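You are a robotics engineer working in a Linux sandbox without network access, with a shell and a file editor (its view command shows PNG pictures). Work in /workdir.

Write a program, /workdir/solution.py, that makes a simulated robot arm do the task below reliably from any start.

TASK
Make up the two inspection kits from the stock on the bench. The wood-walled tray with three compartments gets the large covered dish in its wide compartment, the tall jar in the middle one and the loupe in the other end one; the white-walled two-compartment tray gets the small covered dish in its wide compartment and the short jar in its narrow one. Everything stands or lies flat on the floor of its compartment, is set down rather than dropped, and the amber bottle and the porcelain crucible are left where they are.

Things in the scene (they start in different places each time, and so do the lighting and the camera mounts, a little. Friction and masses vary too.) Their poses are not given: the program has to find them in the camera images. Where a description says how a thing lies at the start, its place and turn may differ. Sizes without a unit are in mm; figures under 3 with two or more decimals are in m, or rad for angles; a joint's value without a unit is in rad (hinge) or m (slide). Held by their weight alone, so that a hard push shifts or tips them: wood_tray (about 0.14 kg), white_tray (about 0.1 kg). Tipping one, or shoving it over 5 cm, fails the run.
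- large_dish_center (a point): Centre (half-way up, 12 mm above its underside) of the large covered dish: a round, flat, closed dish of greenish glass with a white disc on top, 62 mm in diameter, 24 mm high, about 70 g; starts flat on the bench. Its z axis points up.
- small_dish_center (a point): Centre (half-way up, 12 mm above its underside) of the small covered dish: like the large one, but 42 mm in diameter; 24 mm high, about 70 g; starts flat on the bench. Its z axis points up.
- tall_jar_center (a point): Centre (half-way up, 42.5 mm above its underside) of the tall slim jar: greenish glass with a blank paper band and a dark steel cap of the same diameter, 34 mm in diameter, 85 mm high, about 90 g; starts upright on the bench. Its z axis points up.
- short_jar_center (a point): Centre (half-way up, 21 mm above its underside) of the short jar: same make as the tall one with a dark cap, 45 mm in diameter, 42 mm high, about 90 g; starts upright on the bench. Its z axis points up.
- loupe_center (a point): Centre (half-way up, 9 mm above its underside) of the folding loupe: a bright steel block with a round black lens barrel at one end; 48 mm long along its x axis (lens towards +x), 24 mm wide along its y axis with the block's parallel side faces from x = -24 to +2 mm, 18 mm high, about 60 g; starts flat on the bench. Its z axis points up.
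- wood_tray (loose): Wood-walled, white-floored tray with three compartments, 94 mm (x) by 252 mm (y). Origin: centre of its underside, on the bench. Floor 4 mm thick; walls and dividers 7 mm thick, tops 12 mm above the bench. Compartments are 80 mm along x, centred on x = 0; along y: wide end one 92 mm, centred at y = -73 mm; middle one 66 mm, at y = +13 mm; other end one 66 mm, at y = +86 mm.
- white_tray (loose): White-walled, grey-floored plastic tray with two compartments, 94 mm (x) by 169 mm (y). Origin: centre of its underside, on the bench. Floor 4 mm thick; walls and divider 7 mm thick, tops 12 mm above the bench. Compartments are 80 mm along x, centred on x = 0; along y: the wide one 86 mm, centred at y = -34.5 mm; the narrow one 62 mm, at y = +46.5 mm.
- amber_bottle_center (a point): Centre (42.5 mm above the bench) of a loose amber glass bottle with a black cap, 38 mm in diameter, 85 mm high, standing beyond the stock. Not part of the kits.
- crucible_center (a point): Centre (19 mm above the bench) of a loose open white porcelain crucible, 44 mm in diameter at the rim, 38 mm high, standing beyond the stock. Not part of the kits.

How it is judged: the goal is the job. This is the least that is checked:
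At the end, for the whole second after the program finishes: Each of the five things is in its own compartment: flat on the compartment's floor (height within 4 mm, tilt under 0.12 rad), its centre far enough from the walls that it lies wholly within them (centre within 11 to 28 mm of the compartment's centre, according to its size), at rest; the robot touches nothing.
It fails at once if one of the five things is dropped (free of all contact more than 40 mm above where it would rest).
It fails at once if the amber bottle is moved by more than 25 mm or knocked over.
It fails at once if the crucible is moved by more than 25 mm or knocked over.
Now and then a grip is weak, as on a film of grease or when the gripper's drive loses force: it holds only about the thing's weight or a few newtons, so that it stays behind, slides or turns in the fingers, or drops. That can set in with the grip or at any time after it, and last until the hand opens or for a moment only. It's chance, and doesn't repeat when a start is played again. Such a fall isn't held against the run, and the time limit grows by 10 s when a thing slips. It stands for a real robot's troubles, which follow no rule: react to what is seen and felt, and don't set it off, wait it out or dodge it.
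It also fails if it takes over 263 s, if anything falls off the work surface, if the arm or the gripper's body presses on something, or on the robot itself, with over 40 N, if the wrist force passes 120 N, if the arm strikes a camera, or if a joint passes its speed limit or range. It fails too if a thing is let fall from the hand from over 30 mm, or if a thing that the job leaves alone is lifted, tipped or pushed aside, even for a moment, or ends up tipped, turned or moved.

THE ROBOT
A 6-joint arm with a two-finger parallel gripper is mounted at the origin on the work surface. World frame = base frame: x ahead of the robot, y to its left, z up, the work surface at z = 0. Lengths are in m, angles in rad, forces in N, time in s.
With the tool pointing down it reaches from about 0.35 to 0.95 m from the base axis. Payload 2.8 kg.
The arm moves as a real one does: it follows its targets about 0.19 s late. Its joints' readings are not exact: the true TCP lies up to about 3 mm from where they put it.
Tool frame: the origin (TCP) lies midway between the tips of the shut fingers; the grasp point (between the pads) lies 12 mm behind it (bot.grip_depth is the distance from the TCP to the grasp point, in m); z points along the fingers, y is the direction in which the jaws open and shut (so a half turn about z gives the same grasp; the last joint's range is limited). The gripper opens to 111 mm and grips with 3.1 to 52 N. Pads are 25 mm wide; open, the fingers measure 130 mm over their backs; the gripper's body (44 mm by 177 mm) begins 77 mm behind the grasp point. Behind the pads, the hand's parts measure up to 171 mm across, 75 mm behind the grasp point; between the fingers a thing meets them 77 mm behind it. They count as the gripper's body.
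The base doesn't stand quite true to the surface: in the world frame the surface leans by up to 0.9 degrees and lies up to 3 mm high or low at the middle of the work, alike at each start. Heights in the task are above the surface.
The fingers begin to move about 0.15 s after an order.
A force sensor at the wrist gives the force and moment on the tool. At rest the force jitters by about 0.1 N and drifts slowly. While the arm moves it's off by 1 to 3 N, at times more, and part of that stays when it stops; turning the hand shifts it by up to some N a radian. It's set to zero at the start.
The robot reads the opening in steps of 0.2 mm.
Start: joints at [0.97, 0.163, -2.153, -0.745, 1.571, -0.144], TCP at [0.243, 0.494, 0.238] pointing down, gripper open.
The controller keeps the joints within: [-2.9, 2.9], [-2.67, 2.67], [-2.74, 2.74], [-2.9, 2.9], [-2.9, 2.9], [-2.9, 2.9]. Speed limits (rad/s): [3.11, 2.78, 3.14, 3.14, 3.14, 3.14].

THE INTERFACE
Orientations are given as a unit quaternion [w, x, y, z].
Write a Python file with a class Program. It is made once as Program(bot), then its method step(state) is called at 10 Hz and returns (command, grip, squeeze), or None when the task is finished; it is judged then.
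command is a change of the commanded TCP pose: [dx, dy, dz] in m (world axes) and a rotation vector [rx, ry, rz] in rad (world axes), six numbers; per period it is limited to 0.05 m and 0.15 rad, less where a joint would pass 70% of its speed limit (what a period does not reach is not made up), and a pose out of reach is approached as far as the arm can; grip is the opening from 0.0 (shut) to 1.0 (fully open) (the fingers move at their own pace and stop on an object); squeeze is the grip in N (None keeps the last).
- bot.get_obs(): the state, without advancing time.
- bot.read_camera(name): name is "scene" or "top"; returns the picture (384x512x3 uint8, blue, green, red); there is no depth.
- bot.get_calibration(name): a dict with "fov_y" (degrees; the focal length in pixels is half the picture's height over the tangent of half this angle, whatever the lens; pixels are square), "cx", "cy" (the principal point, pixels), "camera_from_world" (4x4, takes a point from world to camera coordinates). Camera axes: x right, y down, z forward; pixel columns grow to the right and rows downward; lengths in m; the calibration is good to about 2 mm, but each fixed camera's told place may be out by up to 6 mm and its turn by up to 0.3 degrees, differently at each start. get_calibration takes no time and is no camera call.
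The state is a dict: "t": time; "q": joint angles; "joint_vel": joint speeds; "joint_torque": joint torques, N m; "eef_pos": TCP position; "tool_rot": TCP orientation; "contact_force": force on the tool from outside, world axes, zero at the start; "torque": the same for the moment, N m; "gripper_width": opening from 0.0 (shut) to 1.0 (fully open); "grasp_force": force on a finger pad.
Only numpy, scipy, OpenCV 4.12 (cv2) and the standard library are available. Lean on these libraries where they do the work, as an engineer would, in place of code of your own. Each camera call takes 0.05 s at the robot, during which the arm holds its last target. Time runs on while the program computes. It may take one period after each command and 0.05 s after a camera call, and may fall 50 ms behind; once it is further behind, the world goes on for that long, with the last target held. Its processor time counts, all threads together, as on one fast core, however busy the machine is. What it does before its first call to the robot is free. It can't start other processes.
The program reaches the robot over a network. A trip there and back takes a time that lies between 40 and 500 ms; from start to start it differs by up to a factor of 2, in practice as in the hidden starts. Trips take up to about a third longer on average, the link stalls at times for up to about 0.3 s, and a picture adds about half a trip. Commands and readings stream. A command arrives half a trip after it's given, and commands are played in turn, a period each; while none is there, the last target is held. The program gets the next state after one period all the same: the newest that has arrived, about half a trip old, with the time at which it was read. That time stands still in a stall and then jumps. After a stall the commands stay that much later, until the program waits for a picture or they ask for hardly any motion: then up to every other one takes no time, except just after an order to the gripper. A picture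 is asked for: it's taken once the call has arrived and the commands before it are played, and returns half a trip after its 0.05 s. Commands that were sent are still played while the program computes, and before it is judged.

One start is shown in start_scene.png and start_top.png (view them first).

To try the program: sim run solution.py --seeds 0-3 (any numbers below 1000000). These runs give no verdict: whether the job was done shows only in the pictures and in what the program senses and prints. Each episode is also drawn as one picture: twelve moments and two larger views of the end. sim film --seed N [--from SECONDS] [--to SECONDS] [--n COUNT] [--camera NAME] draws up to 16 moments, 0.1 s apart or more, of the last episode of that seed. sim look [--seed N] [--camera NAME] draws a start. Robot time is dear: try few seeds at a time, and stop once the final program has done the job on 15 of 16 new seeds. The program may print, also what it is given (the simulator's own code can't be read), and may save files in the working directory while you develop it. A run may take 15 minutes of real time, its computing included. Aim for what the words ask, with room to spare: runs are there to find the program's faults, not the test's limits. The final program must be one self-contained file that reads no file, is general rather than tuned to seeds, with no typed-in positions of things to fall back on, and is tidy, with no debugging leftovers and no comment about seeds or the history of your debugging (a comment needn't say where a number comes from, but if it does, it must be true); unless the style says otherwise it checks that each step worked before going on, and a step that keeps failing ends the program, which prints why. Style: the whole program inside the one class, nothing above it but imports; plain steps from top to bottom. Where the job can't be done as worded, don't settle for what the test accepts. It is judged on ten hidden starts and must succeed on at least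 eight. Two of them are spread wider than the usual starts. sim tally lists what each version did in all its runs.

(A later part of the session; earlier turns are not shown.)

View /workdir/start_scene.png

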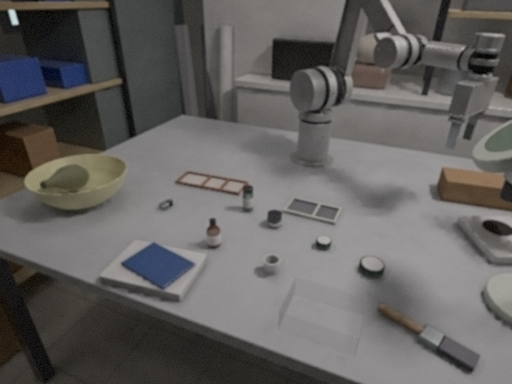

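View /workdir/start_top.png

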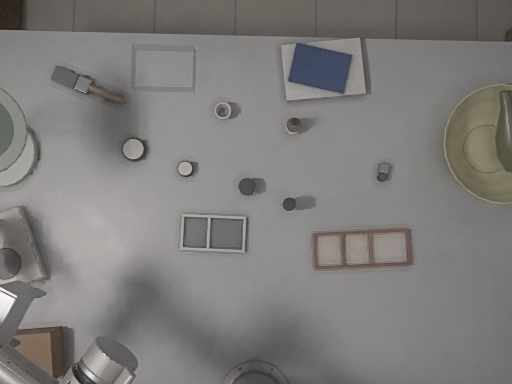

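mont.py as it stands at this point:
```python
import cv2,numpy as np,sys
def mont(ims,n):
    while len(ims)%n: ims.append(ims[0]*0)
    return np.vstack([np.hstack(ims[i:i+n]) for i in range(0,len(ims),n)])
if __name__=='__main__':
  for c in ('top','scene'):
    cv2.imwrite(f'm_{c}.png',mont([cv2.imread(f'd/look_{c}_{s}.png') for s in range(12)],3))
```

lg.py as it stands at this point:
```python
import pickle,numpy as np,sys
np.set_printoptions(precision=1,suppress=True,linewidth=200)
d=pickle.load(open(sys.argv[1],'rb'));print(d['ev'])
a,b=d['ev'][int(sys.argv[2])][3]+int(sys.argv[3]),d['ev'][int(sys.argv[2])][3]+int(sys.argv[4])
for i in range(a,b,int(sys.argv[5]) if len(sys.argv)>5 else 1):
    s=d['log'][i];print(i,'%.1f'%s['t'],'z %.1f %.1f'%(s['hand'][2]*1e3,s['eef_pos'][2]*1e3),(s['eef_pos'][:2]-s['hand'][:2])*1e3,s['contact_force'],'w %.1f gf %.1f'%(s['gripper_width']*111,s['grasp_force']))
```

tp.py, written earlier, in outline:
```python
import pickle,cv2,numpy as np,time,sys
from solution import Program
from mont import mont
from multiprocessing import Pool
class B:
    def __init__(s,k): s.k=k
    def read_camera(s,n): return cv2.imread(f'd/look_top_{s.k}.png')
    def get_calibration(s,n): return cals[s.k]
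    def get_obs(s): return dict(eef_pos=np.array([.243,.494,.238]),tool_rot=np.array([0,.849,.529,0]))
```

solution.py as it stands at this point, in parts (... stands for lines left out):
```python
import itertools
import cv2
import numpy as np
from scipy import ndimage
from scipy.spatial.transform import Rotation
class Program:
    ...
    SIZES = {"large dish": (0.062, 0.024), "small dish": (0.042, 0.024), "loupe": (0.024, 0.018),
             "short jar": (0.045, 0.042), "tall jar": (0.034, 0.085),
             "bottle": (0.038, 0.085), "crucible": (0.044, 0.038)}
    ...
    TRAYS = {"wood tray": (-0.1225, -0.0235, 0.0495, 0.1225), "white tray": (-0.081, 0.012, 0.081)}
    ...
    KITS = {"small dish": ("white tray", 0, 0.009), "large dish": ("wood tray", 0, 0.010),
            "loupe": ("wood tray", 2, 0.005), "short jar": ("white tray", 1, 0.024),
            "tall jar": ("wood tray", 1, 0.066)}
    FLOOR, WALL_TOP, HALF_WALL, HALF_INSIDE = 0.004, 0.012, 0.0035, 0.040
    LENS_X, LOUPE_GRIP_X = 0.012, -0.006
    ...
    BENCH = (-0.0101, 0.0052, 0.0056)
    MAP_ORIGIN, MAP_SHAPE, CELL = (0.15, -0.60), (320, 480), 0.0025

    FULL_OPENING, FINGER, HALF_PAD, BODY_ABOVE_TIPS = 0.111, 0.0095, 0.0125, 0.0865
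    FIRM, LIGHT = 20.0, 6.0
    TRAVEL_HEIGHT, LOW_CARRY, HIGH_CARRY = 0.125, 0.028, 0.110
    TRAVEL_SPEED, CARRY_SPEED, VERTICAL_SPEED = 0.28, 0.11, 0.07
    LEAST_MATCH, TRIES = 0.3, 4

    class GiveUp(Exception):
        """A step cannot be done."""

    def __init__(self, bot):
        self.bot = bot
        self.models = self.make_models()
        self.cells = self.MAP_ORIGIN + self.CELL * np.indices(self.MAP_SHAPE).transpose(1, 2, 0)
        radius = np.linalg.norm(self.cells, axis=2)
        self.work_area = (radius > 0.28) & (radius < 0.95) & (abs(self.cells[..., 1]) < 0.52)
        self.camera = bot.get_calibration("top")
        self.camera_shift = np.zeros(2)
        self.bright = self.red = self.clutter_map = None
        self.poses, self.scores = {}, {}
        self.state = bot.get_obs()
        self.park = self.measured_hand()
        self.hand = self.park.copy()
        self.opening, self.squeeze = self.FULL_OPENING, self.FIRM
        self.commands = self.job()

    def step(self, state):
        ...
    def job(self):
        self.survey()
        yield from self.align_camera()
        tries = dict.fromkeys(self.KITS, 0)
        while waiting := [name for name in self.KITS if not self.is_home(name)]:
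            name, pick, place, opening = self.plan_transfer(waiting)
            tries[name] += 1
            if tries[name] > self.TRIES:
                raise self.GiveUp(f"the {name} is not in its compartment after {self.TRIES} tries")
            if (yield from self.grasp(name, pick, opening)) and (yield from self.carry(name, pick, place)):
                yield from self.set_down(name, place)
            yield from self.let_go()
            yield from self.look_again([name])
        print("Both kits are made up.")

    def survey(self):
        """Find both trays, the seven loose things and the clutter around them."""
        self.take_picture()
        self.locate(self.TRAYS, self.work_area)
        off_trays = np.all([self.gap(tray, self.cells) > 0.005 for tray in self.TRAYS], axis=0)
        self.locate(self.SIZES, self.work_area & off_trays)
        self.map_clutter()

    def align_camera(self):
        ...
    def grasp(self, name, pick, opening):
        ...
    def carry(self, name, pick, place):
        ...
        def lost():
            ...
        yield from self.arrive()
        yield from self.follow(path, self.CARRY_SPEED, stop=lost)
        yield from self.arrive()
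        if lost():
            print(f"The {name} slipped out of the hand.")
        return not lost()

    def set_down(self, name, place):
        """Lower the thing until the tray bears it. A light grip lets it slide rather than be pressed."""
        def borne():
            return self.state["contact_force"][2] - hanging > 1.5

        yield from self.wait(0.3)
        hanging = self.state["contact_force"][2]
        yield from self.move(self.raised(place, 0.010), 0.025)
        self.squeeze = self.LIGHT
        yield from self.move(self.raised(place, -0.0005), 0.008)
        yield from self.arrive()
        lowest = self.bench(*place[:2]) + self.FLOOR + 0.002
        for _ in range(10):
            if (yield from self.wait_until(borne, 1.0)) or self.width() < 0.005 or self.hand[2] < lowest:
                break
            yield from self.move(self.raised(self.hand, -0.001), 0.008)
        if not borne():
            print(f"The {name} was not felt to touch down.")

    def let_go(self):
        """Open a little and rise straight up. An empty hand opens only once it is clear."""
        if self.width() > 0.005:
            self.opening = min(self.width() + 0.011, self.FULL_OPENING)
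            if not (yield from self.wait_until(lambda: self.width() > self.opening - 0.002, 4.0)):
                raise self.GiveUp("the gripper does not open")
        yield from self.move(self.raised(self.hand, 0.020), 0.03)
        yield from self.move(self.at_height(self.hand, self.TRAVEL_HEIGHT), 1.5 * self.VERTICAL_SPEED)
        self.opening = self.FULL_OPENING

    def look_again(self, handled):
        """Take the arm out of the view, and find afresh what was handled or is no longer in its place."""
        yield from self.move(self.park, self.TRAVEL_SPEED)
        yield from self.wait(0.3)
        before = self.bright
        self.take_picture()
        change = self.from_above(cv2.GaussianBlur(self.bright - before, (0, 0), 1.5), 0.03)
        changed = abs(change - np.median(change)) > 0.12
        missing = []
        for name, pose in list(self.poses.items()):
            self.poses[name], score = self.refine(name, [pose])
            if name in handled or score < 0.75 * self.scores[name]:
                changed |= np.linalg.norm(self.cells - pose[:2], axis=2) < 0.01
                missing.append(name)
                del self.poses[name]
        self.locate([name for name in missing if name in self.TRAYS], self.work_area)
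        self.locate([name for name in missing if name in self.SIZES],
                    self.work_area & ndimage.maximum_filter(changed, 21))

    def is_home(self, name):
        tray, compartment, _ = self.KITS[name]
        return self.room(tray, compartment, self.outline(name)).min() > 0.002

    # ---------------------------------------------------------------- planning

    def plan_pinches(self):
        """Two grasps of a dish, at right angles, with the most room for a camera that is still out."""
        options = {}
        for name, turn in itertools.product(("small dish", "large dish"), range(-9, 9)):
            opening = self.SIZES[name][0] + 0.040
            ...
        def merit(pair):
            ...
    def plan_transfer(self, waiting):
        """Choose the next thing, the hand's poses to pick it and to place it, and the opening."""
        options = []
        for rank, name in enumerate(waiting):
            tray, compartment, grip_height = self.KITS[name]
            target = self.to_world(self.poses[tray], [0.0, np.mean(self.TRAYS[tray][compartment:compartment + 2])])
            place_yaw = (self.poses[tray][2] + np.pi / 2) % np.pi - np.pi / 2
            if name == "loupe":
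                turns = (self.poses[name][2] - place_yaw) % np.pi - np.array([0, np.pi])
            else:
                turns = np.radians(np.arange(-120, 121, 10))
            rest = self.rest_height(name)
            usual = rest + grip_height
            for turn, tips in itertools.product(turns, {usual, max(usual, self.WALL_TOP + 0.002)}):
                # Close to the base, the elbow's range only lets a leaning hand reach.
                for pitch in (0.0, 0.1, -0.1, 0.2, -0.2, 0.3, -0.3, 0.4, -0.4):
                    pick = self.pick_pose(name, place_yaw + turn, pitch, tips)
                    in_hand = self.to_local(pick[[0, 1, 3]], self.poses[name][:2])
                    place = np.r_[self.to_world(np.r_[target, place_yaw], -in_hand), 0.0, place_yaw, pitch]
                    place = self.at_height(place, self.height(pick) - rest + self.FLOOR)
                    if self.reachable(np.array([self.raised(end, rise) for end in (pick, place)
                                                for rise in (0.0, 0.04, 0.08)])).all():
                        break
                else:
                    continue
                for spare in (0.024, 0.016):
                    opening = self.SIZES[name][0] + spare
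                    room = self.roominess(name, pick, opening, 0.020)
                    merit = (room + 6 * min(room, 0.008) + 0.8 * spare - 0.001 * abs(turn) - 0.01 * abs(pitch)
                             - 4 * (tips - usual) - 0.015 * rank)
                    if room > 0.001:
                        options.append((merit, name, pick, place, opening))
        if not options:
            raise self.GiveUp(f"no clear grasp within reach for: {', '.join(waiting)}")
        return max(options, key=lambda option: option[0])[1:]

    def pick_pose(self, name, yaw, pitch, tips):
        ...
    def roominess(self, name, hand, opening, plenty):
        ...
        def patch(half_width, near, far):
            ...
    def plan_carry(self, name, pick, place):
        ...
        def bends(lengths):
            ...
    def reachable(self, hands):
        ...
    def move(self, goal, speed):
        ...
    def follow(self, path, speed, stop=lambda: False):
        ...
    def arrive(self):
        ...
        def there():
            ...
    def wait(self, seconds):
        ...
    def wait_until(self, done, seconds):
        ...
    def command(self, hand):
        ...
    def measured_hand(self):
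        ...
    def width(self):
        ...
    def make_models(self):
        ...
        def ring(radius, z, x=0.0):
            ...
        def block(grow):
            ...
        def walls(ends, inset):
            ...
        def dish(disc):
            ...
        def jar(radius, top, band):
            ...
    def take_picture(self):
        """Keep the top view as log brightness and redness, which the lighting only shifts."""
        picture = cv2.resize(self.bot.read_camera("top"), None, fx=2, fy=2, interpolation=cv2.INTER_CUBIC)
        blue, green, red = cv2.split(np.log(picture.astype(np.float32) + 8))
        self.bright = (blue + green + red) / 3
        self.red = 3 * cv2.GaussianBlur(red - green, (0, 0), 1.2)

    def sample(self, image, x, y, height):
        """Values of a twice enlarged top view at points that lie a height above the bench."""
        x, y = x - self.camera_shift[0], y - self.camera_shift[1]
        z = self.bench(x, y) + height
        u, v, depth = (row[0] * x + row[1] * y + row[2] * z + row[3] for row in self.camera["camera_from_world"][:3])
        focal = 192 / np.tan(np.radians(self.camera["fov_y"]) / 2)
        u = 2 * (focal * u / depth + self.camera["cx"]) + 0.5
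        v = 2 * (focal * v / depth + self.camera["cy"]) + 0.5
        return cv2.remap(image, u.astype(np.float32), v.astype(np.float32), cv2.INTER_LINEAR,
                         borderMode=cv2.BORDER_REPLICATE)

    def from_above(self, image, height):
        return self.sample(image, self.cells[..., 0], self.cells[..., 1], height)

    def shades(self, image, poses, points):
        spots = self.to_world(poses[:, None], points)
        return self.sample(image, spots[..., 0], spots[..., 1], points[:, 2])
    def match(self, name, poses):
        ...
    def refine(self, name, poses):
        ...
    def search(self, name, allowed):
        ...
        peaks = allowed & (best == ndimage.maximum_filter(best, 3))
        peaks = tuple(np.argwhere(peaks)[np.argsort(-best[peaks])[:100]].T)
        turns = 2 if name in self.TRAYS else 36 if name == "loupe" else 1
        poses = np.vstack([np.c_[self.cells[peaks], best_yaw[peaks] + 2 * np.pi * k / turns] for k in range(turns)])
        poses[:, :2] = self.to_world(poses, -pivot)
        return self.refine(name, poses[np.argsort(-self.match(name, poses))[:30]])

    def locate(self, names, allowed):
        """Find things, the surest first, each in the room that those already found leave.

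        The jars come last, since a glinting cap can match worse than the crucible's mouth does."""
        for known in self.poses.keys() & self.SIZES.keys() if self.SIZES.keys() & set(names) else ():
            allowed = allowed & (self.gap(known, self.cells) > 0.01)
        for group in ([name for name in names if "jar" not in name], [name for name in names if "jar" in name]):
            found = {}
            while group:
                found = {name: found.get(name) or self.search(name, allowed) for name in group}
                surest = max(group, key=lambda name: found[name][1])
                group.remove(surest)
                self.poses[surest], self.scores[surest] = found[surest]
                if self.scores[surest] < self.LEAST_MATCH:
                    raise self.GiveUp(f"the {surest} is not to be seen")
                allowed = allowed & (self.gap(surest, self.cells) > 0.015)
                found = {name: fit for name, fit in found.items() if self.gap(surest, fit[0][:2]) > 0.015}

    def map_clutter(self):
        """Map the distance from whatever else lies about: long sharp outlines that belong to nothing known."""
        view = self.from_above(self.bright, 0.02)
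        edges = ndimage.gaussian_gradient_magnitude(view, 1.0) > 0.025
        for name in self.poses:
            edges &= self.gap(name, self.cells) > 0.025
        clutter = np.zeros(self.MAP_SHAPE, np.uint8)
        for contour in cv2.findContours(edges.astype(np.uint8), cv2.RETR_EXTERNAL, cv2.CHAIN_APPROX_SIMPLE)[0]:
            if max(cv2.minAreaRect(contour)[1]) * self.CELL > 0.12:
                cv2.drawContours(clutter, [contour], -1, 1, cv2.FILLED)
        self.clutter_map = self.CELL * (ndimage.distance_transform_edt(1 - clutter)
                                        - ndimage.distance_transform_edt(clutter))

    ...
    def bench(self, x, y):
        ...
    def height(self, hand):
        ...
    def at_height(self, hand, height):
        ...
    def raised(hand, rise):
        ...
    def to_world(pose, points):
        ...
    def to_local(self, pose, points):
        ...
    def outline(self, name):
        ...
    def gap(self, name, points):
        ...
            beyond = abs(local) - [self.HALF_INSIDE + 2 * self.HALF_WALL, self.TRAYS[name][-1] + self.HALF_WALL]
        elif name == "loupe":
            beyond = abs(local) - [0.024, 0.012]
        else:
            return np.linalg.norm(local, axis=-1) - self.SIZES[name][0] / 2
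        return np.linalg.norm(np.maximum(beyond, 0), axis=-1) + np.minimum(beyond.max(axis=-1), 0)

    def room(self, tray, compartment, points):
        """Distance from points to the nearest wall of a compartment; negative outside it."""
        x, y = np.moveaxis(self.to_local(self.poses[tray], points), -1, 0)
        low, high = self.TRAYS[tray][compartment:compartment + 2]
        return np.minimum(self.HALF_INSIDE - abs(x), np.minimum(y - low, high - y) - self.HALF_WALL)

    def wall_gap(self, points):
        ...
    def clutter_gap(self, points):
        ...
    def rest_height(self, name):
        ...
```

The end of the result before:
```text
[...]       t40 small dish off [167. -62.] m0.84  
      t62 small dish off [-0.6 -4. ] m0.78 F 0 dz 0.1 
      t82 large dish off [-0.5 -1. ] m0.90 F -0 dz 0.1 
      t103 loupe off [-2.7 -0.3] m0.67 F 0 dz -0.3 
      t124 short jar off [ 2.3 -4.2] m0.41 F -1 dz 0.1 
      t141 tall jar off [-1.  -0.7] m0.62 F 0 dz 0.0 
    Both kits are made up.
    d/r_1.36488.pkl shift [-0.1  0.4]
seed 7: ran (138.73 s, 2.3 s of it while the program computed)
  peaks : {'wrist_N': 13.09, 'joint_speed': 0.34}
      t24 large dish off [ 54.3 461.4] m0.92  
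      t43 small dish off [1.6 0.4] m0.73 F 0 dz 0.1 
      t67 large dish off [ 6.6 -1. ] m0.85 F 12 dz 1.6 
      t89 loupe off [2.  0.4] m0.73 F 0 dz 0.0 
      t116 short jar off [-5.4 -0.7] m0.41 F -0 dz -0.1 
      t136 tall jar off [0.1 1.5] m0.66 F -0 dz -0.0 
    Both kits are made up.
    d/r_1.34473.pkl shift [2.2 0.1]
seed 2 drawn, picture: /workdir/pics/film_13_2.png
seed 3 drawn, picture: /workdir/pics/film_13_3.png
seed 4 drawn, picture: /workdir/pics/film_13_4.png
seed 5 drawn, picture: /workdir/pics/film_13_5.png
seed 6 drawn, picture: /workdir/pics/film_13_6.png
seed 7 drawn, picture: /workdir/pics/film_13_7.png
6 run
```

```bash
cd /workdir; cat > cr.py <<'E'
import pickle,numpy as np,cv2,sys,glob
from solution import Program
from mont import mont
def load(f):
    d=pickle.load(open(f,'rb'))
    class B:
        k=-1
        def read_camera(s,n): return d['ims'][s.k]
        def get_calibration(s,n): return d['cam']
        def get_obs(s): return d['log'][0]
    p=Program(B());p.camera_shift=d['shift'];p.poses=d['poses'];return p,d
def crop(p,im,pose,h=.07,z=.012,n=240):
    g=p.to_world(pose,np.stack(np.meshgrid(*[np.linspace(-h,h,n)]*2,indexing='ij'),-1))
    return cv2.convertScaleAbs(p.sample(cv2.resize(im,None,fx=2,fy=2,interpolation=2),g[...,0],g[...,1],z),alpha=1.4)
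def comp(p,n):
    t,c,_=p.KITS[n];return np.r_[p.to_world(p.poses[t],[0,np.mean(p.TRAYS[t][c:c+2])]),p.poses[t][2]]
if __name__=='__main__':
    o=[]
    for f in sorted(glob.glob('d/r_*')):
        p,d=load(f);o.append(crop(p,d['ims'][-1],comp(p,'short jar'),z=.042))
    p,d=load('d/r_1.36348.pkl')
    o+=[crop(p,d['ims'][k],comp(p,'short jar'),z=.042) for k in range(5,10)]+[crop(p,d['ims'][k],comp(p,'loupe')) for k in (4,5)]
    p,d=load('d/r_1.34473.pkl');o.append(crop(p,d['ims'][-1],comp(p,'large dish')))
    cv2.imwrite('z.png',mont(o,8))
E
python3 cr.py; python3 lg.py d/r_1.36348.pkl 6 -6 90 3;  python3 lg.py d/r_1.34473.pkl 4 -6 105 3
```

View /workdir/z.png

```text
[('grasp', 'small dish', 0, 81), ('grasp', 'small dish', 108, 185), ('grasp', 'small dish', 242, 320), ('down', 'small dish', 364, 393), ('grasp', 'large dish', 450, 533), ('down', 'large dish', 601, 630), ('grasp', 'loupe', 677, 748), ('down', 'loupe', 805, 835), ('grasp', 'loupe', 883, 966), ('grasp', 'short jar', 1024, 1093), ('down', 'short jar', 1144, 1174), ('grasp', 'short jar', 1225, 1298), ('down', 'short jar', 1327, 1356), ('grasp', 'short jar', 1407, 1485), ('grasp', 'short jar', 1527, 1600), ('down', 'short jar', 1631, 1660), ('grasp', 'tall jar', 1712, 1790), ('down', 'tall jar', 1858, 1887)]
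742 79.6 z 4.8 4.8 [0.  0.1] [0.4 0.2 0.2] w 36.7 gf 0.0
745 79.9 z 4.8 4.8 [0.  0.2] [0.3 0.2 0.2] w 23.9 gf 6.0
748 80.2 z 5.5 4.8 [0. 0.] [0.2 0.4 0.1] w 23.9 gf 6.0
751 80.5 z 14.5 4.9 [0.  0.1] [0.2 0.1 0.1] w 23.9 gf 20.0
754 80.8 z 27.1 4.8 [0.  0.1] [0.1 0.1 0.1] w 23.9 gf 20.0
757 81.1 z 32.8 4.8 [0.  0.1] [0.  0.  0.2] w 23.9 gf 20.0
760 81.4 z 32.8 13.4 [1.6 0.4] [-1.2  0.6 -0.8] w 23.9 gf 20.0
763 81.7 z 32.8 28.8 [1.2 0.3] [ 0.4  0.4 -0.3] w 23.9 gf 20.0
766 82.0 z 32.9 32.6 [ 3.3 -1.5] [ 0.3  0.3 -0.8] w 23.9 gf 20.0
769 82.3 z 33.1 32.4 [ 18.1 -10.6] [ 0.2 -0.  -0.4] w 23.9 gf 20.0
772 82.6 z 33.4 32.4 [ 44.5 -27. ] [ 0.4  0.3 -0.5] w 23.9 gf 20.0
775 82.9 z 33.9 32.1 [ 76.8 -50.5] [ 0.6  0.3 -0.1] w 23.9 gf 20.0
778 83.2 z 34.4 32.4 [103.  -71.5] [-0.2  1.  -0.1] w 23.9 gf 20.0
781 83.5 z 35.0 33.2 [118.9 -82.7] [ 0.3 -1.  -0.7] w 23.9 gf 20.0
784 83.8 z 35.6 33.8 [125.2 -85.2] [-0.3  2.4 -0.4] w 23.9 gf 20.0
787 84.1 z 36.0 34.4 [123.4 -73. ] [ 0.9 -0.2 -0. ] w 23.9 gf 20.0
790 84.3 z 36.4 34.9 [123.2 -57. ] [ 0.  -1.  -2.6] w 23.9 gf 20.0
793 84.7 z 36.5 35.6 [ 93.8 -27.2] [-0.5 -0.9 -0.5] w 23.9 gf 20.0
796 85.0 z 36.6 36.1 [56.  -8.6] [-0.2  1.4  0.1] w 23.9 gf 20.0
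799 85.3 z 36.6 36.4 [25.3 -1.8] [0.2 0.5 0. ] w 23.9 gf 20.0
802 85.6 z 36.6 36.4 [ 6.9 -0.3] [-0.   0.1 -0. ] w 23.9 gf 20.0
805 85.9 z 36.6 36.5 [ 0.3 -0. ] [ 0.3  0.6 -0.9] w 23.9 gf 20.0
808 86.2 z 35.6 36.5 [ 0.1 -0.2] [ 0.4  0.5 -1.1] w 23.9 gf 20.0
811 86.5 z 26.1 36.5 [ 0.1 -0.2] [ 0.5  0.3 -1.1] w 23.9 gf 20.0
814 86.8 z 22.5 36.5 [ 0.1 -0.2] [ 0.6  0.7 -0.7] w 23.9 gf 20.0
817 87.1 z 20.6 37.8 [1.2 0.5] [-0.1  0.6 -0.9] w 23.9 gf 20.0
820 87.4 z 17.3 27.3 [-1.2 -1. ] [ 0.1  0.5 -0.4] w 23.9 gf 20.0
823 87.7 z 14.1 21.9 [-1.4 -1.1] [-0.  -0.2 -1.4] w 23.9 gf 6.0
826 87.9 z 12.2 21.7 [-0.1 -0.3] [ 1.   0.4 -0.3] w 23.9 gf 6.0
829 88.2 z 12.1 18.5 [-0.  -0.2] [ 0.4  0.7 -0.3] w 23.9 gf 6.0
832 88.6 z 12.1 14.1 [-0.1 -0.1] [ 0.3  0.3 -0.6] w 23.9 gf 6.0
835 88.9 z 12.1 12.4 [0.  0.1] [-0.   0.3  1.7] w 23.9 gf 6.0
[('grasp', 'large dish', 0, 70), ('grasp', 'large dish', 95, 169), ('grasp', 'small dish', 217, 281), ('down', 'small dish', 326, 355), ('grasp', 'large dish', 398, 466), ('down', 'large dish', 542, 571), ('grasp', 'loupe', 632, 713), ('down', 'loupe', 758, 787), ('grasp', 'short jar', 843, 926), ('down', 'short jar', 1024, 1055), ('grasp', 'tall jar', 1097, 1166), ('down', 'tall jar', 1210, 1239)]
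460 50.2 z 10.9 10.8 [-0.   0.1] [-0.1 -0.5  0.1] w 78.5 gf 0.0
463 50.5 z 10.9 10.9 [-0.   0.1] [ 0.  -0.4  0. ] w 61.9 gf 6.0
466 50.8 z 11.5 10.9 [-0.  0.] [ 0.2 -0.2  0.3] w 61.9 gf 6.0
469 51.0 z 20.5 10.9 [-0.  0.] [ 0.4 -0.2  0.2] w 61.5 gf 20.0
472 51.4 z 33.1 10.9 [-0.   0.1] [ 0.2 -0.4  0. ] w 61.5 gf 20.0
475 51.7 z 38.9 10.9 [-0.   0.1] [ 0.3 -0.3 -0. ] w 61.5 gf 20.0
478 52.0 z 38.9 23.8 [2.9 0.4] [ 0.1 -0.6  1.2] w 61.5 gf 20.0
481 52.3 z 38.9 35.1 [1.1 0.2] [-0.3 -0.2 -0.1] w 61.5 gf 20.0
484 52.6 z 38.9 38.7 [1.4 1.7] [-0.3 -0.6 -0.7] w 61.5 gf 20.0
487 52.9 z 38.9 38.4 [ 7.5 10.1] [ 0.2 -0.4 -1. ] w 61.5 gf 20.0
490 53.2 z 38.9 38.5 [18.8 25.2] [ 0.1 -0.1 -0.9] w 61.5 gf 20.0
493 53.5 z 39.0 37.3 [30.9 44. ] [-0.1 -0.2 -1.1] w 61.5 gf 20.0
496 53.8 z 39.0 38.5 [42.9 60.7] [ 0.3 -1.2 -0.4] w 61.5 gf 20.0
499 54.1 z 39.1 38.7 [53.5 78. ] [ 1.1 -0.7  0.2] w 61.5 gf 20.0
502 54.4 z 39.1 38.9 [60.2 91.5] [ 0.5  1.3 -0.9] w 61.5 gf 20.0
505 54.7 z 39.1 38.9 [ 64.6 104.1] [ 0.5  0.2 -0.8] w 61.5 gf 20.0
508 55.0 z 39.1 39.8 [ 65.2 113.2] [-0.3 -1.4 -1.7] w 61.5 gf 20.0
511 55.3 z 39.1 42.4 [ 67.1 126.6] [ 0.1 -1.1  0.2] w 61.5 gf 20.0
514 55.6 z 39.0 40.2 [ 57.  131.5] [-0.6 -0.1 -0.6] w 61.5 gf 20.0
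517 55.9 z 38.9 40.2 [ 42.3 135.5] [ 0.7 -1.3 -0. ] w 61.5 gf 20.0
520 56.1 z 38.6 40.0 [ 16.4 135.5] [-0.3  1.5 -0.5] w 61.5 gf 20.0
523 56.5 z 38.2 38.2 [-29.7 104.1] [-1.7 -0.9 -1.3] w 61.5 gf 20.0
526 56.8 z 37.9 36.8 [-59.1  70.2] [-0.2 -1.9  0.6] w 61.5 gf 20.0
529 57.1 z 37.7 37.3 [-68.6  37.1] [-1.1 -0.6 -0.4] w 61.5 gf 20.0
532 57.4 z 37.6 36.7 [-56.2  10.7] [ 1.  -0.7 -0.9] w 61.5 gf 20.0
535 57.7 z 37.5 37.7 [-30.8   1.8] [ 0.4 -0.1 -1.3] w 61.5 gf 20.0
538 58.0 z 37.5 40.2 [-9.7 -0.3] [-0.  -0.4 -1. ] w 61.5 gf 20.0
541 58.3 z 37.5 38.2 [-1.7 -0. ] [-0.2 -0.  -0.6] w 61.5 gf 20.0
544 58.6 z 37.5 37.6 [-0.2  0. ] [-0.1 -0.5 -0.7] w 61.5 gf 20.0
547 58.9 z 30.5 37.5 [-0.1  0.1] [-0.1 -0.5 -0.7] w 61.5 gf 20.0
550 59.2 z 23.5 37.5 [-0.1  0. ] [-0.2 -0.6 -0.7] w 61.5 gf 20.0
553 59.5 z 22.4 33.2 [-1.3  1.1] [-0.6 -1.1 -1. ] w 61.5 gf 20.0
556 59.8 z 19.5 24.9 [-0.7  0.7] [ 0.2 -0.1 -0.7] w 61.5 gf 20.0
559 60.1 z 16.0 23.6 [-0.   0.1] [-0.2 -0.2 -0.3] w 61.7 gf 6.0
562 60.4 z 13.6 22.0 [-0.  0.] [-0.3  0.2 -0.7] w 61.7 gf 6.0
565 60.5 z 13.0 20.7 [-0.  0.] [-0.1 -0.3 -0.7] w 61.7 gf 6.0
568 61.0 z 13.0 16.1 [ 0.4 -0.4] [-0.9  0.4  8.4] w 61.7 gf 6.0
```

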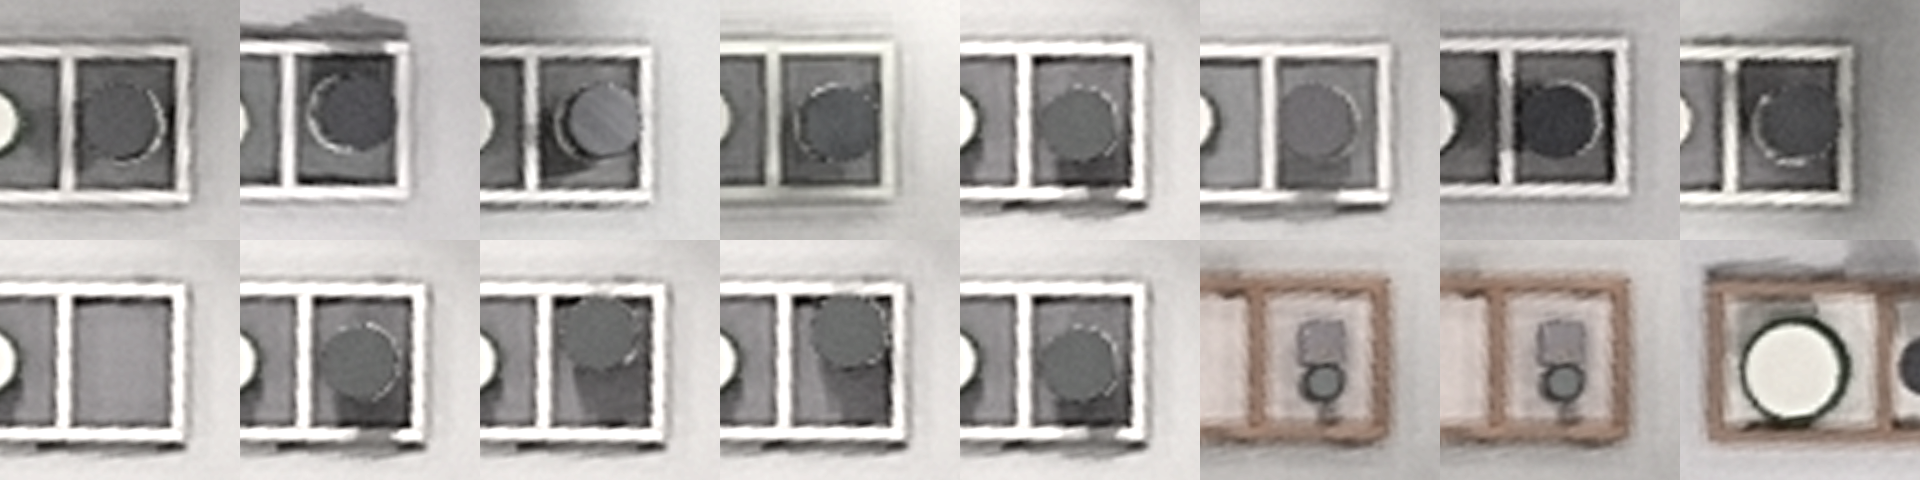

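```bash
cd /workdir; python3 - <<'E'
s=open('solution.py').read()
def rep(a,b):
    global s
    assert s.count(a)==1,a
    s=s.replace(a,b)
def between(a,b,new):
    global s
    s=s[:s.index(a)]+new+s[s.index(b):]
between('    def sample(','    def from_above','''    def pixels(self, x, y, height):
        """Column and row, in the twice enlarged top view, of points that lie a height above the bench."""
        x, y = x - self.camera_shift[0], y - self.camera_shift[1]
        z = self.bench(x, y) + height
        u, v, depth = (row[0] * x + row[1] * y + row[2] * z + row[3] for row in self.camera["camera_from_world"][:3])
        focal = 192 / np.tan(np.radians(self.camera["fov_y"]) / 2)
        return (np.float32(2 * (focal * u / depth + self.camera["cx"]) + 0.5),
                np.float32(2 * (focal * v / depth + self.camera["cy"]) + 0.5))

    def sample(self, image, x, y, height):
        return cv2.remap(image, *self.pixels(x, y, height), cv2.INTER_LINEAR, borderMode=cv2.BORDER_REPLICATE)

    def tray_corners(self, tray):
        """The pixels of four corners just outside a tray."""
        half = np.array([self.HALF_INSIDE + self.HALF_WALL, self.TRAYS[tray][-1]]) + 0.014
        corners = self.to_world(self.poses[tray], half * [(1, 1), (1, -1), (-1, -1), (-1, 1)])
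        return np.column_stack(self.pixels(*corners.T, self.WALL_TOP))

    def note_empty_trays(self):
        """Keep what each empty tray adds to the picture of the bare bench."""
        for tray in self.TRAYS:
            corners = self.tray_corners(tray)
            mask = cv2.fillConvexPoly(np.zeros(self.bright.shape, np.uint8), np.int32(corners), 1)
            self.empty_trays[tray] = corners, self.bright - cv2.inpaint(self.bright, mask, 3, cv2.INPAINT_NS)

    def erase_trays(self):
        """Take the trays out of the picture, so that their walls cannot pass for the edges of things."""
        for tray, (corners, look) in self.empty_trays.items():
            now = self.tray_corners(tray)
            if abs(now - corners).max() > 1:
                look = cv2.warpAffine(look, cv2.getAffineTransform(corners[:3], now[:3]), look.shape[::-1])
            self.bright = self.bright - look

''')
rep('''        self.locate(self.TRAYS, self.work_area)
''','''        self.locate(self.TRAYS, self.work_area)
        self.note_empty_trays()
        self.erase_trays()
''')
rep("self.poses, self.scores = {}, {}","self.poses, self.scores, self.empty_trays = {}, {}, {}\n        self.felt_floor = dict.fromkeys(self.KITS, False)\n        self.trim = dict.fromkeys(self.TRAYS, 0.0)")
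between('    def look_again','    # ---------------------------------------------------------------- planning','''    def look_again(self, handled):
        """Take the arm out of the view, and find afresh what was handled or is no longer in its place."""
        yield from self.move(self.park, self.TRAVEL_SPEED)
        yield from self.wait(0.3)
        before = self.bright
        self.take_picture()
        self.locate([tray for tray in self.TRAYS if not self.track(tray)], self.work_area)
        self.erase_trays()
        change = self.from_above(cv2.GaussianBlur(self.bright - before, (0, 0), 1.5), 0.03)
        changed = ndimage.maximum_filter(abs(change - np.median(change)) > 0.12, 21)
        self.locate([name for name in self.SIZES if name in handled or not self.track(name)], self.work_area & changed)

    def learn_trim(self, name):
        """A dish is seen sharply, so where it ends up across the jaws corrects the aim at its tray."""
        tray, compartment, _ = self.KITS[name]
        if "dish" in name and self.felt_floor[name]:
            miss = self.to_local(self.poses[tray], self.poses[name][:2])[1] - self.middle(tray, compartment)
            self.trim[tray] = np.clip(self.trim[tray] - 0.7 * miss, -0.004, 0.004)

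    def is_home(self, name):
        """Whether the thing is seen clear of its compartment's walls, or about so and was felt to reach the floor."""
        tray, compartment, _ = self.KITS[name]
        return self.room(tray, compartment, self.outline(name)).min() > (-0.002 if self.felt_floor[name] else 0.002)

''')
rep('''            if (yield from self.grasp(name, pick, opening)) and (yield from self.carry(name, pick, place)):
                yield from self.set_down(name, place)
            yield from self.let_go()
            yield from self.look_again([name])
''','''            self.felt_floor[name] = False
            if (yield from self.grasp(name, pick, opening)) and (yield from self.carry(name, pick, place)):
                self.felt_floor[name] = yield from self.set_down(name, pick, place)
            yield from self.let_go()
            yield from self.look_again([name])
            self.learn_trim(name)
''')
between('    def set_down','    def let_go','''    def set_down(self, name, pick, place):
        """Lower the thing until it is borne; tell whether that came at the height of the tray's floor.

        A light grip lets a thing that has slid or turned in the fingers slide back rather than be pressed."""
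        def borne():
            return self.state["contact_force"][2] - hanging > 2.0

        yield from self.wait(0.3)
        hanging = self.state["contact_force"][2]
        yield from self.move(self.raised(place, 0.012), 0.025)
        self.squeeze = self.LIGHT
        yield from self.move(self.raised(place, 0.003), 0.010)
        yield from self.arrive()
        early = yield from self.wait_until(borne, 0.2)
        yield from self.move(self.raised(place, -0.0005), 0.006)
        lowest = self.bench(*place[:2]) + self.FLOOR + 0.003 + self.HALF_PAD * abs(np.sin(place[4]))
        for _ in range(8):
            if (yield from self.wait_until(borne, 1.2)) or self.width() < 0.005 or self.hand[2] < lowest:
                break
            yield from self.move(self.raised(self.hand, -0.001), 0.006)
        in_hand = self.to_local(pick[[0, 1, 3]], self.poses[name][:2])
        self.poses[name] = np.r_[self.to_world(place[[0, 1, 3]], in_hand), self.poses[name][2] + place[3] - pick[3]]
        if early or not borne():
            print(f"The {name} was not felt to touch down at the height of the tray's floor.")
        return borne() and not early

''')
rep("[0.0, np.mean(self.TRAYS[tray][compartment:compartment + 2])]","[0.0, self.middle(tray, compartment) + self.trim[tray]]")
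rep("    def room(self",'''    def middle(self, tray, compartment):
        return np.mean(self.TRAYS[tray][compartment:compartment + 2])

    def room(self''')
between('    def locate','    def map_clutter','''    def track(self, name):
        """Whether a thing that was left alone is still seen about where it was; follows small shifts."""
        pose, score = self.refine(name, [self.poses[name]])
        if score < 0.75 * self.scores[name]:
            return False
        if score > self.match(name, self.poses[name][None])[0] + 0.02:
            self.poses[name] = pose
        return True

    def best_fit(self, name, allowed):
        """The thing's pose and match: near where it is expected, unless it matches clearly better elsewhere."""
        near = self.refine(name, [self.poses[name]]) if name in self.poses else (None, -np.inf)
        far = self.search(name, allowed) if allowed.any() else near
        return far if far[1] > near[1] + (0.15 if self.felt_floor.get(name) else 0.0) else near

    def locate(self, names, allowed):
        """Find things, the surest first, each in the room that those already found leave.

        The jars come last, since a glinting cap can match worse than the crucible's mouth does."""
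        if self.SIZES.keys() & set(names):
            for known in self.SIZES.keys() - set(names):
                allowed = allowed & (self.gap(known, self.cells) > 0.01)
        for group in ([name for name in names if "jar" not in name], [name for name in names if "jar" in name]):
            found = {}
            while group:
                found = {name: found.get(name) or self.best_fit(name, allowed) for name in group}
                surest = max(group, key=lambda name: found[name][1])
                group.remove(surest)
                self.poses[surest], self.scores[surest] = found[surest]
                if self.scores[surest] < self.LEAST_MATCH:
                    raise self.GiveUp(f"the {surest} is not to be seen")
                allowed = allowed & (self.gap(surest, self.cells) > 0.015)
                found = {name: fit for name, fit in found.items() if self.gap(surest, fit[0][:2]) > 0.015}

''')
rep("LEAST_MATCH, TRIES = 0.3, 4","LEAST_MATCH, TRIES = 0.2, 4")
open('solution.py','w').write(s)
E
cat > tj.py <<'E'
# jar model variants: margins on the start pictures, and fits inside the trays
import tp,cr,glob,numpy as np,cv2,sys
from solution import Program
from multiprocessing import Pool
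def ring(r,z,n=36):
    t=np.linspace(0,2*np.pi,n,endpoint=False);return np.c_[r*np.cos(t),r*np.sin(t),np.full(n,z)]/1000
def jar(R,top,band,w):
    g=[("brighter",ring(R+2,top),ring(R-1.5,top)),("edge",ring(R+1.5,top),ring(R-1.5,top)),("brighter",ring(R+.8,band),ring(R-2.5,band)),("brighter",ring(R+.5,band),ring(R+3.5,band)),
       ("brighter",ring(R+12,top),ring(R-1,top-10)),("alike",ring(R-5,top),ring(3,top)),("same hue",ring(R/2,top),ring(R+12,top)),("edge",ring(R+.8,band),ring(R-2,band))]
    return [(a,k,b,c) for (a,b,c),k in zip(g,w) if k]
V=[((2,5,1,0,1,1,1,0),45,20),((2,5,2,2,1,1,1,0),45,22),((1,5,2,2,1,1,1,2),45,22),((1,4,3,3,1,1,1,2),45,22),((1,4,3,3,1,1,1,2),50,25),((1,4,3,3,1,1,1,2),40,19)]
def setv(p,v): p.models['tall jar']=jar(17,85,v[1],v[0]);p.models['short jar']=jar(22.5,42,v[2],v[0])
def one(s):
    p=Program(tp.B(s));p.take_picture();p.poses=tp.ref[s];o=[]
    for v in V:
        setv(p,v);r=[]
        for n in('tall jar','short jar'):
            al=p.work_area&np.all([p.gap(k,p.cells)>(.015 if k!=n else 0) for k in p.poses],0)
            a=p.search(n,p.gap(n,p.cells)<-.005);r+=[a[1],a[1]-p.search(n,al)[1]]
        o.append(r)
    return o
if __name__=='__main__':
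    r=np.array(Pool(4).map(one,range(160)));np.set_printoptions(precision=2,suppress=True,linewidth=200)
    for i,v in enumerate(V):
        print(v,'mean',r[:,i].mean(0),'tall',np.sort(r[:,i,1])[:4],'short',np.sort(r[:,i,3])[:4])
        for f in sorted(glob.glob('d/r_*')):
            p,d=cr.load(f);setv(p,v);p.bot.k=0;p.take_picture();fin=dict(p.poses)
            for t in p.TRAYS:p.poses[t]=p.refine(t,[fin[t]])[0]
            p.note_empty_trays();p.poses=fin;p.bot.k=-1;p.take_picture();p.erase_trays();o=''
            for n in('short jar','tall jar','loupe'):
                c=cr.comp(p,n);a=p.refine(n,[c]);b=p.search(n,np.linalg.norm(p.cells-c[:2],axis=2)<.035)
                o+=f'  {(p.to_local(c,a[0][:2])*1e3).round(1)} {a[1]:.2f} / {(p.to_local(c,b[0][:2])*1e3).round(1)} {b[1]:.2f} |'
            print(o)
E
python3 tj.py; python3 lg.py d/r_1.36488.pkl 2 -4 50 2
```

```text
((2, 5, 1, 0, 1, 1, 1, 0), 45, 20) mean [0.69 0.34 0.71 0.4 ] tall [0.04 0.12 0.17 0.2 ] short [0.15 0.17 0.17 0.19]
  [ 2.  -0.2] 0.39 / [1.3 0.5] 0.38 |  [-0.   0.2] 0.60 / [-0.2  0.1] 0.61 |  [-1.1  1.6] 0.76 / [-1.1  1.5] 0.76 |
  [-4.5 -1.4] 0.36 / [-3.1 -1. ] 0.36 |  [0.3 2. ] 0.65 / [0.1 1.5] 0.67 |  [-2.6  5.3] 0.18 / [-1.7  8.7] 0.63 |
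  [1.  1.2] 0.30 / [  7.8 -15. ] 0.32 |  [1.  2.9] 0.68 / [-0.2  2.8] 0.68 |  [2.3 2.7] 0.66 / [2.1 2.6] 0.66 |
  [3.5 0.4] 0.38 / [ 4.  -0.1] 0.38 |  [0.8 0.1] 0.60 / [0.9 0. ] 0.60 |  [ 4.4 -0.8] 0.15 / [-0.5 -0. ] 0.69 |
  [ 4.8 -2.4] 0.37 / [ 4.8 -1.3] 0.35 |  [-1.   1.3] 0.60 / [-0.9  1.3] 0.60 |  [1.6 1.3] 0.65 / [1.6 1.1] 0.65 |
  [ 2.  -3.1] 0.46 / [ 1.8 -2.7] 0.48 |  [-0.3  0.5] 0.62 / [-0.8  0.1] 0.62 |  [-2.3  0.1] 0.69 / [-2.2  0.2] 0.69 |
  [ 0.5 -4.2] 0.46 / [ 0.3 -4.2] 0.47 |  [-1.9 -2.1] 0.49 / [ 0.3 -3. ] 0.49 |  [0.6 0.9] 0.71 / [0.7 0.9] 0.71 |
  [-0.5 -0.3] 0.32 / [-0.4 -0.1] 0.30 |  [ 1.5 -0.1] 0.66 / [ 1.9 -0.5] 0.64 |  [ 0.2 -1.3] 0.77 / [ 0.3 -1.3] 0.77 |
((2, 5, 2, 2, 1, 1, 1, 0), 45, 22) mean [0.57 0.29 0.55 0.32] tall [0.04 0.11 0.17 0.17] short [0.07 0.13 0.14 0.14]
  [ 2.  -0.2] 0.38 / [1.3 0.5] 0.38 |  [0. 0.] 0.47 / [-0.2  0.1] 0.48 |  [-1.1  1.6] 0.76 / [-1.1  1.5] 0.76 |
  [-4.5 -1.4] 0.37 / [-3.2 -1.2] 0.36 |  [0.4 0.8] 0.52 / [0.3 1.3] 0.53 |  [-2.6  5.3] 0.18 / [-1.7  8.7] 0.63 |
  [1.  1.5] 0.31 / [0.9 1.5] 0.31 |  [1.  2.9] 0.53 / [-0.2  2.8] 0.53 |  [2.3 2.7] 0.66 / [2.1 2.6] 0.66 |
  [3.2 0.1] 0.32 / [ 4.  -0.1] 0.32 |  [1.1 0.3] 0.44 / [1.2 0.5] 0.44 |  [ 4.4 -0.8] 0.15 / [-0.5 -0. ] 0.69 |
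  [ 4.8 -2.2] 0.28 / [ 4.5 -1.1] 0.27 |  [-1.   1.3] 0.49 / [-0.9  1.3] 0.49 |  [1.6 1.3] 0.65 / [1.6 1.1] 0.65 |
  [ 1.7 -2.6] 0.37 / [ 1.6 -2.7] 0.39 |  [-0.5 -0. ] 0.49 / [-0.8 -0.2] 0.49 |  [-2.3  0.1] 0.69 / [-2.2  0.2] 0.69 |
  [ 1.5 -1.2] 0.43 / [ 1.8 -1.4] 0.43 |  [-2.2 -2.1] 0.38 / [-2.1 -2.2] 0.38 |  [0.6 0.9] 0.71 / [0.7 0.9] 0.71 |
  [-0.2 -0. ] 0.32 / [-0.1  1. ] 0.31 |  [ 1.5 -0.1] 0.55 / [ 1.7 -0.2] 0.54 |  [ 0.2 -1.3] 0.77 / [ 0.3 -1.3] 0.77 |
((1, 5, 2, 2, 1, 1, 1, 2), 45, 22) mean [0.52 0.29 0.51 0.3 ] tall [0.04 0.14 0.18 0.19] short [0.09 0.11 0.14 0.14]
  [ 1.7 -0.2] 0.35 / [1.5 0.5] 0.35 |  [-0.   0.2] 0.43 / [0.  0.4] 0.43 |  [-1.1  1.6] 0.76 / [-1.1  1.5] 0.76 |
  [-4.4 -1.2] 0.31 / [-3.1 -1. ] 0.30 |  [0.2 0.5] 0.46 / [0.1 1.3] 0.46 |  [-2.6  5.3] 0.18 / [-1.7  8.7] 0.63 |
  [0.8 1.4] 0.31 / [0.9 1.5] 0.31 |  [0.8 2.6] 0.48 / [-0.1  2.3] 0.48 |  [2.3 2.7] 0.66 / [2.1 2.6] 0.66 |
  [3.5 0.4] 0.28 / [4.  0.2] 0.28 |  [1.1 0.3] 0.38 / [0.9 0.5] 0.38 |  [ 4.4 -0.8] 0.15 / [-0.5 -0. ] 0.69 |
  [ 4.8 -2.4] 0.24 / [ 4.8 -1.3] 0.24 |  [-0.7  1.4] 0.42 / [-0.6  1.3] 0.42 |  [1.6 1.3] 0.65 / [1.6 1.1] 0.65 |
  [ 1.4 -2.9] 0.34 / [ 1.6 -2.9] 0.35 |  [-0.3  0.2] 0.44 / [0.2 0.1] 0.44 |  [-2.3  0.1] 0.69 / [-2.2  0.2] 0.69 |
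  [ 2.  -1.4] 0.43 / [ 1.8 -1.4] 0.43 |  [-2.  -1.8] 0.32 / [-2.2 -1.9] 0.32 |  [0.6 0.9] 0.71 / [0.7 0.9] 0.71 |
  [-0.5 -0.3] 0.27 / [-0.1  1.2] 0.28 |  [ 1.5 -0.3] 0.50 / [ 1.9 -0.5] 0.49 |  [ 0.2 -1.3] 0.77 / [ 0.3 -1.3] 0.77 |
((1, 4, 3, 3, 1, 1, 1, 2), 45, 22) mean [0.47 0.26 0.45 0.26] tall [0.03 0.13 0.15 0.18] short [0.06 0.09 0.11 0.12]
  [ 1.7 -0.2] 0.35 / [ 1.5 -0. ] 0.35 |  [-0.   0.2] 0.38 / [0.  0.4] 0.38 |  [-1.1  1.6] 0.76 / [-1.1  1.5] 0.76 |
  [-4.4 -1.2] 0.32 / [-3.1 -1. ] 0.31 |  [0.5 0.3] 0.40 / [ 1.  -0.4] 0.40 |  [-2.6  5.3] 0.18 / [-1.7  8.7] 0.63 |
  [0.7 1.9] 0.32 / [0.8 1.8] 0.33 |  [0.8 2.6] 0.42 / [-0.1  2.3] 0.42 |  [2.3 2.7] 0.66 / [2.1 2.6] 0.66 |
  [3.2 0.4] 0.27 / [3.7 0.2] 0.27 |  [1.2 1.1] 0.33 / [1.3 1.2] 0.33 |  [ 4.4 -0.8] 0.15 / [-0.5 -0. ] 0.69 |
  [ 4.8 -2.2] 0.21 / [ 4.6 -1.3] 0.22 |  [-0.7  1.4] 0.37 / [-0.7  1.6] 0.37 |  [1.6 1.3] 0.65 / [1.6 1.1] 0.65 |
  [ 1.4 -2.7] 0.32 / [ 1.3 -3. ] 0.32 |  [0.7 0.3] 0.39 / [0.2 0.1] 0.39 |  [-2.3  0.1] 0.69 / [-2.2  0.2] 0.69 |
  [ 1.7 -1.2] 0.44 / [ 1.8 -1.4] 0.44 |  [-2.  -1.8] 0.29 / [-1.8 -1.3] 0.28 |  [0.6 0.9] 0.71 / [0.7 0.9] 0.71 |
  [0.6 1.3] 0.30 / [-0.1  1.2] 0.31 |  [ 1.5 -0.3] 0.45 / [ 1.9 -0.5] 0.45 |  [ 0.2 -1.3] 0.77 / [ 0.3 -1.3] 0.77 |
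((1, 4, 3, 3, 1, 1, 1, 2), 50, 25) mean [0.48 0.26 0.45 0.26] tall [0.13 0.15 0.16 0.17] short [0.03 0.08 0.09 0.12]
  [ 1.7 -0.2] 0.35 / [1.5 0.5] 0.35 |  [-0.   0.2] 0.38 / [-0.2  0.4] 0.39 |  [-1.1  1.6] 0.76 / [-1.1  1.5] 0.76 |
  [-4.  -1.5] 0.33 / [-3.2 -1.5] 0.30 |  [0.4 0.8] 0.42 / [0.4 1. ] 0.42 |  [-2.6  5.3] 0.18 / [-1.7  8.7] 0.63 |
  [0.8 1.2] 0.35 / [0.9 1.5] 0.35 |  [0.7 2.8] 0.43 / [-0.2  2.8] 0.43 |  [2.3 2.7] 0.66 / [2.1 2.6] 0.66 |
  [3.2 0.1] 0.27 / [ 4.  -0.1] 0.27 |  [1.5 1.5] 0.32 / [1.4 1.5] 0.32 |  [ 4.4 -0.8] 0.15 / [-0.5 -0. ] 0.69 |
  [ 4.8 -2.2] 0.21 / [ 4.5 -1.1] 0.23 |  [-0.9  0.9] 0.37 / [-0.9  1. ] 0.37 |  [1.6 1.3] 0.65 / [1.6 1.1] 0.65 |
  [ 1.4 -2.4] 0.32 / [ 1.6 -2.7] 0.33 |  [ 1.3 -0.7] 0.38 / [ 0.5 -0.4] 0.38 |  [-2.3  0.1] 0.69 / [-2.2  0.2] 0.69 |
  [ 1.7 -1.2] 0.44 / [ 1.7 -1.1] 0.44 |  [-2.2 -2.1] 0.30 / [-1.9 -2.1] 0.30 |  [0.6 0.9] 0.71 / [0.7 0.9] 0.71 |
  [0.6 0.8] 0.30 / [-0.   0.5] 0.30 |  [ 1.7 -0.1] 0.45 / [1.9 0. ] 0.44 |  [ 0.2 -1.3] 0.77 / [ 0.3 -1.3] 0.77 |
((1, 4, 3, 3, 1, 1, 1, 2), 40, 19) mean [0.47 0.26 0.45 0.26] tall [0.06 0.13 0.14 0.16] short [0.08 0.1  0.11 0.13]
  [ 1.7 -0.4] 0.34 / [ 1.5 -0. ] 0.35 |  [-0.1  0.7] 0.37 / [0.  0.4] 0.38 |  [-1.1  1.6] 0.76 / [-1.1  1.5] 0.76 |
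  [-4.7 -1.1] 0.29 / [-5.1 -0.5] 0.29 |  [ 1.1 -0.6] 0.41 / [ 1.1 -0.9] 0.41 |  [-2.6  5.3] 0.18 / [-1.7  8.7] 0.63 |
  [-0.5  2.7] 0.32 / [-0.4  2.8] 0.31 |  [0.6 1.8] 0.42 / [-0.1  1.6] 0.42 |  [2.3 2.7] 0.66 / [2.1 2.6] 0.66 |
  [3.5 0.6] 0.27 / [4.  0.4] 0.27 |  [0.7 0.9] 0.33 / [1.3 1. ] 0.33 |  [ 4.4 -0.8] 0.15 / [-0.5 -0. ] 0.69 |
  [ 4.8 -2.2] 0.21 / [ 4.6 -1.3] 0.22 |  [-0.8  1.6] 0.35 / [-0.7  1.8] 0.35 |  [1.6 1.3] 0.65 / [1.6 1.1] 0.65 |
  [ 1.2 -2.9] 0.31 / [ 1.1 -2.7] 0.32 |  [-0.5  0.5] 0.38 / [-0.8  0.1] 0.38 |  [-2.3  0.1] 0.69 / [-2.2  0.2] 0.69 |
  [ 2.  -1.4] 0.44 / [ 1.8 -1.4] 0.44 |  [-1.3  0. ] 0.29 / [ 0.2 -5.3] 0.23 |  [0.6 0.9] 0.71 / [0.7 0.9] 0.71 |
  [0.5 1.8] 0.29 / [-0.1  1.5] 0.30 |  [ 1.5 -0.8] 0.44 / [ 1.9 -1. ] 0.44 |  [ 0.2 -1.3] 0.77 / [ 0.3 -1.3] 0.77 |
[('grasp', 'large dish', 0, 68), ('grasp', 'large dish', 92, 164), ('grasp', 'small dish', 223, 304), ('grasp', 'small dish', 373, 456), ('down', 'small dish', 494, 521), ('grasp', 'large dish', 581, 648), ('down', 'large dish', 702, 729), ('grasp', 'loupe', 772, 838), ('down', 'loupe', 904, 932), ('grasp', 'short jar', 975, 1047), ('down', 'short jar', 1103, 1130), ('grasp', 'tall jar', 1185, 1239), ('down', 'tall jar', 1274, 1302)]
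300 32.7 z 7.5 7.4 [0.  0.1] [-0.4 -0.2  0. ] w 41.8 gf 6.0
302 32.9 z 7.5 7.4 [0.  0.1] [-0.3  0.  -0.1] w 41.8 gf 3.5
304 33.1 z 8.1 7.4 [-0.  0.] [-0.3  0.1 -0.1] w 41.8 gf 3.4
306 33.3 z 13.2 7.4 [ 0. -0.] [-0.4  0.1 -0.1] w 41.8 gf 3.4
308 33.5 z 21.4 7.4 [-0.  0.] [-0.3  0.  -0. ] w 41.8 gf 3.4
310 33.7 z 29.7 7.4 [-0.   0.1] [-0.4  0.   0.1] w 41.8 gf 3.4
312 33.9 z 34.8 8.2 [ 0.2 -0.1] [-0.1 -0.3  0.3] w 41.8 gf 3.4
314 34.1 z 35.5 17.4 [ 1.5 -1.2] [ 0.4  0.1 -0.7] w 41.6 gf 3.4
316 34.3 z 35.5 28.2 [ 1.9 -1.8] [-0.2 -1.  -0.2] w 5.1 gf 0.0
318 34.5 z 35.5 33.2 [ 0.7 -0.7] [ 0.4  0.  -0.6] w 0.4 gf 0.0
320 34.7 z 39.2 35.4 [ 0.2 -0.3] [ 0.1 -0.1  0.2] w 0.4 gf 0.0
322 34.9 z 47.7 35.1 [-0.1 -0. ] [-0.1 -0.2 -0.4] w 0.4 gf 0.0
324 35.1 z 54.5 35.1 [-0.1  0.1] [-0.2 -0.1 -0.3] w 0.4 gf 0.0
326 35.3 z 58.8 37.1 [-0.2  0.1] [-0.3 -0.3 -0.1] w 0.4 gf 0.0
328 35.5 z 81.9 43.9 [-0. -0.] [ 0.5 -0.  -0.8] w 0.4 gf 0.0
330 35.7 z 110.6 52.5 [ 0.3 -0.3] [ 0.2 -0.3  0.2] w 0.4 gf 0.0
332 35.9 z 123.5 56.4 [-0.3  0.2] [ 0.3 -0.4 -0.8] w 0.4 gf 0.0
334 36.1 z 124.2 71.1 [-4.4 -5.7] [-0.6  0.5 -0.1] w 0.4 gf 0.0
336 36.3 z 126.5 98.0 [-15.2 -24.2] [ 0.5 -0.1 -0.6] w 0.4 gf 0.0
338 36.4 z 130.3 106.2 [-31.2 -55.7] [-0.2 -0.5 -1.1] w 0.4 gf 0.0
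340 36.7 z 135.4 122.0 [ -47.9 -101.3] [-0.1 -0.7 -0.2] w 11.9 gf 0.0
342 36.9 z 141.8 123.4 [ -59.6 -150.1] [-0.6 -0.4 -0.1] w 33.2 gf 0.0
344 37.1 z 149.3 129.6 [ -55.5 -192.5] [-0.9 -1.9  1.5] w 60.8 gf 0.0
346 37.3 z 157.7 134.5 [ -42.1 -228. ] [-0.2 -1.2  0. ] w 87.3 gf 0.0
348 37.5 z 166.7 140.5 [ -18.4 -257.5] [-0.4  0.3 -0.2] w 109.4 gf 0.0
350 37.7 z 176.2 145.3 [  10.3 -297.8] [-0.1 -0.   0.8] w 111.0 gf 0.0
352 37.9 z 185.9 153.0 [  51.2 -308.8] [ 0.4 -1.7 -1. ] w 111.0 gf 0.0
```

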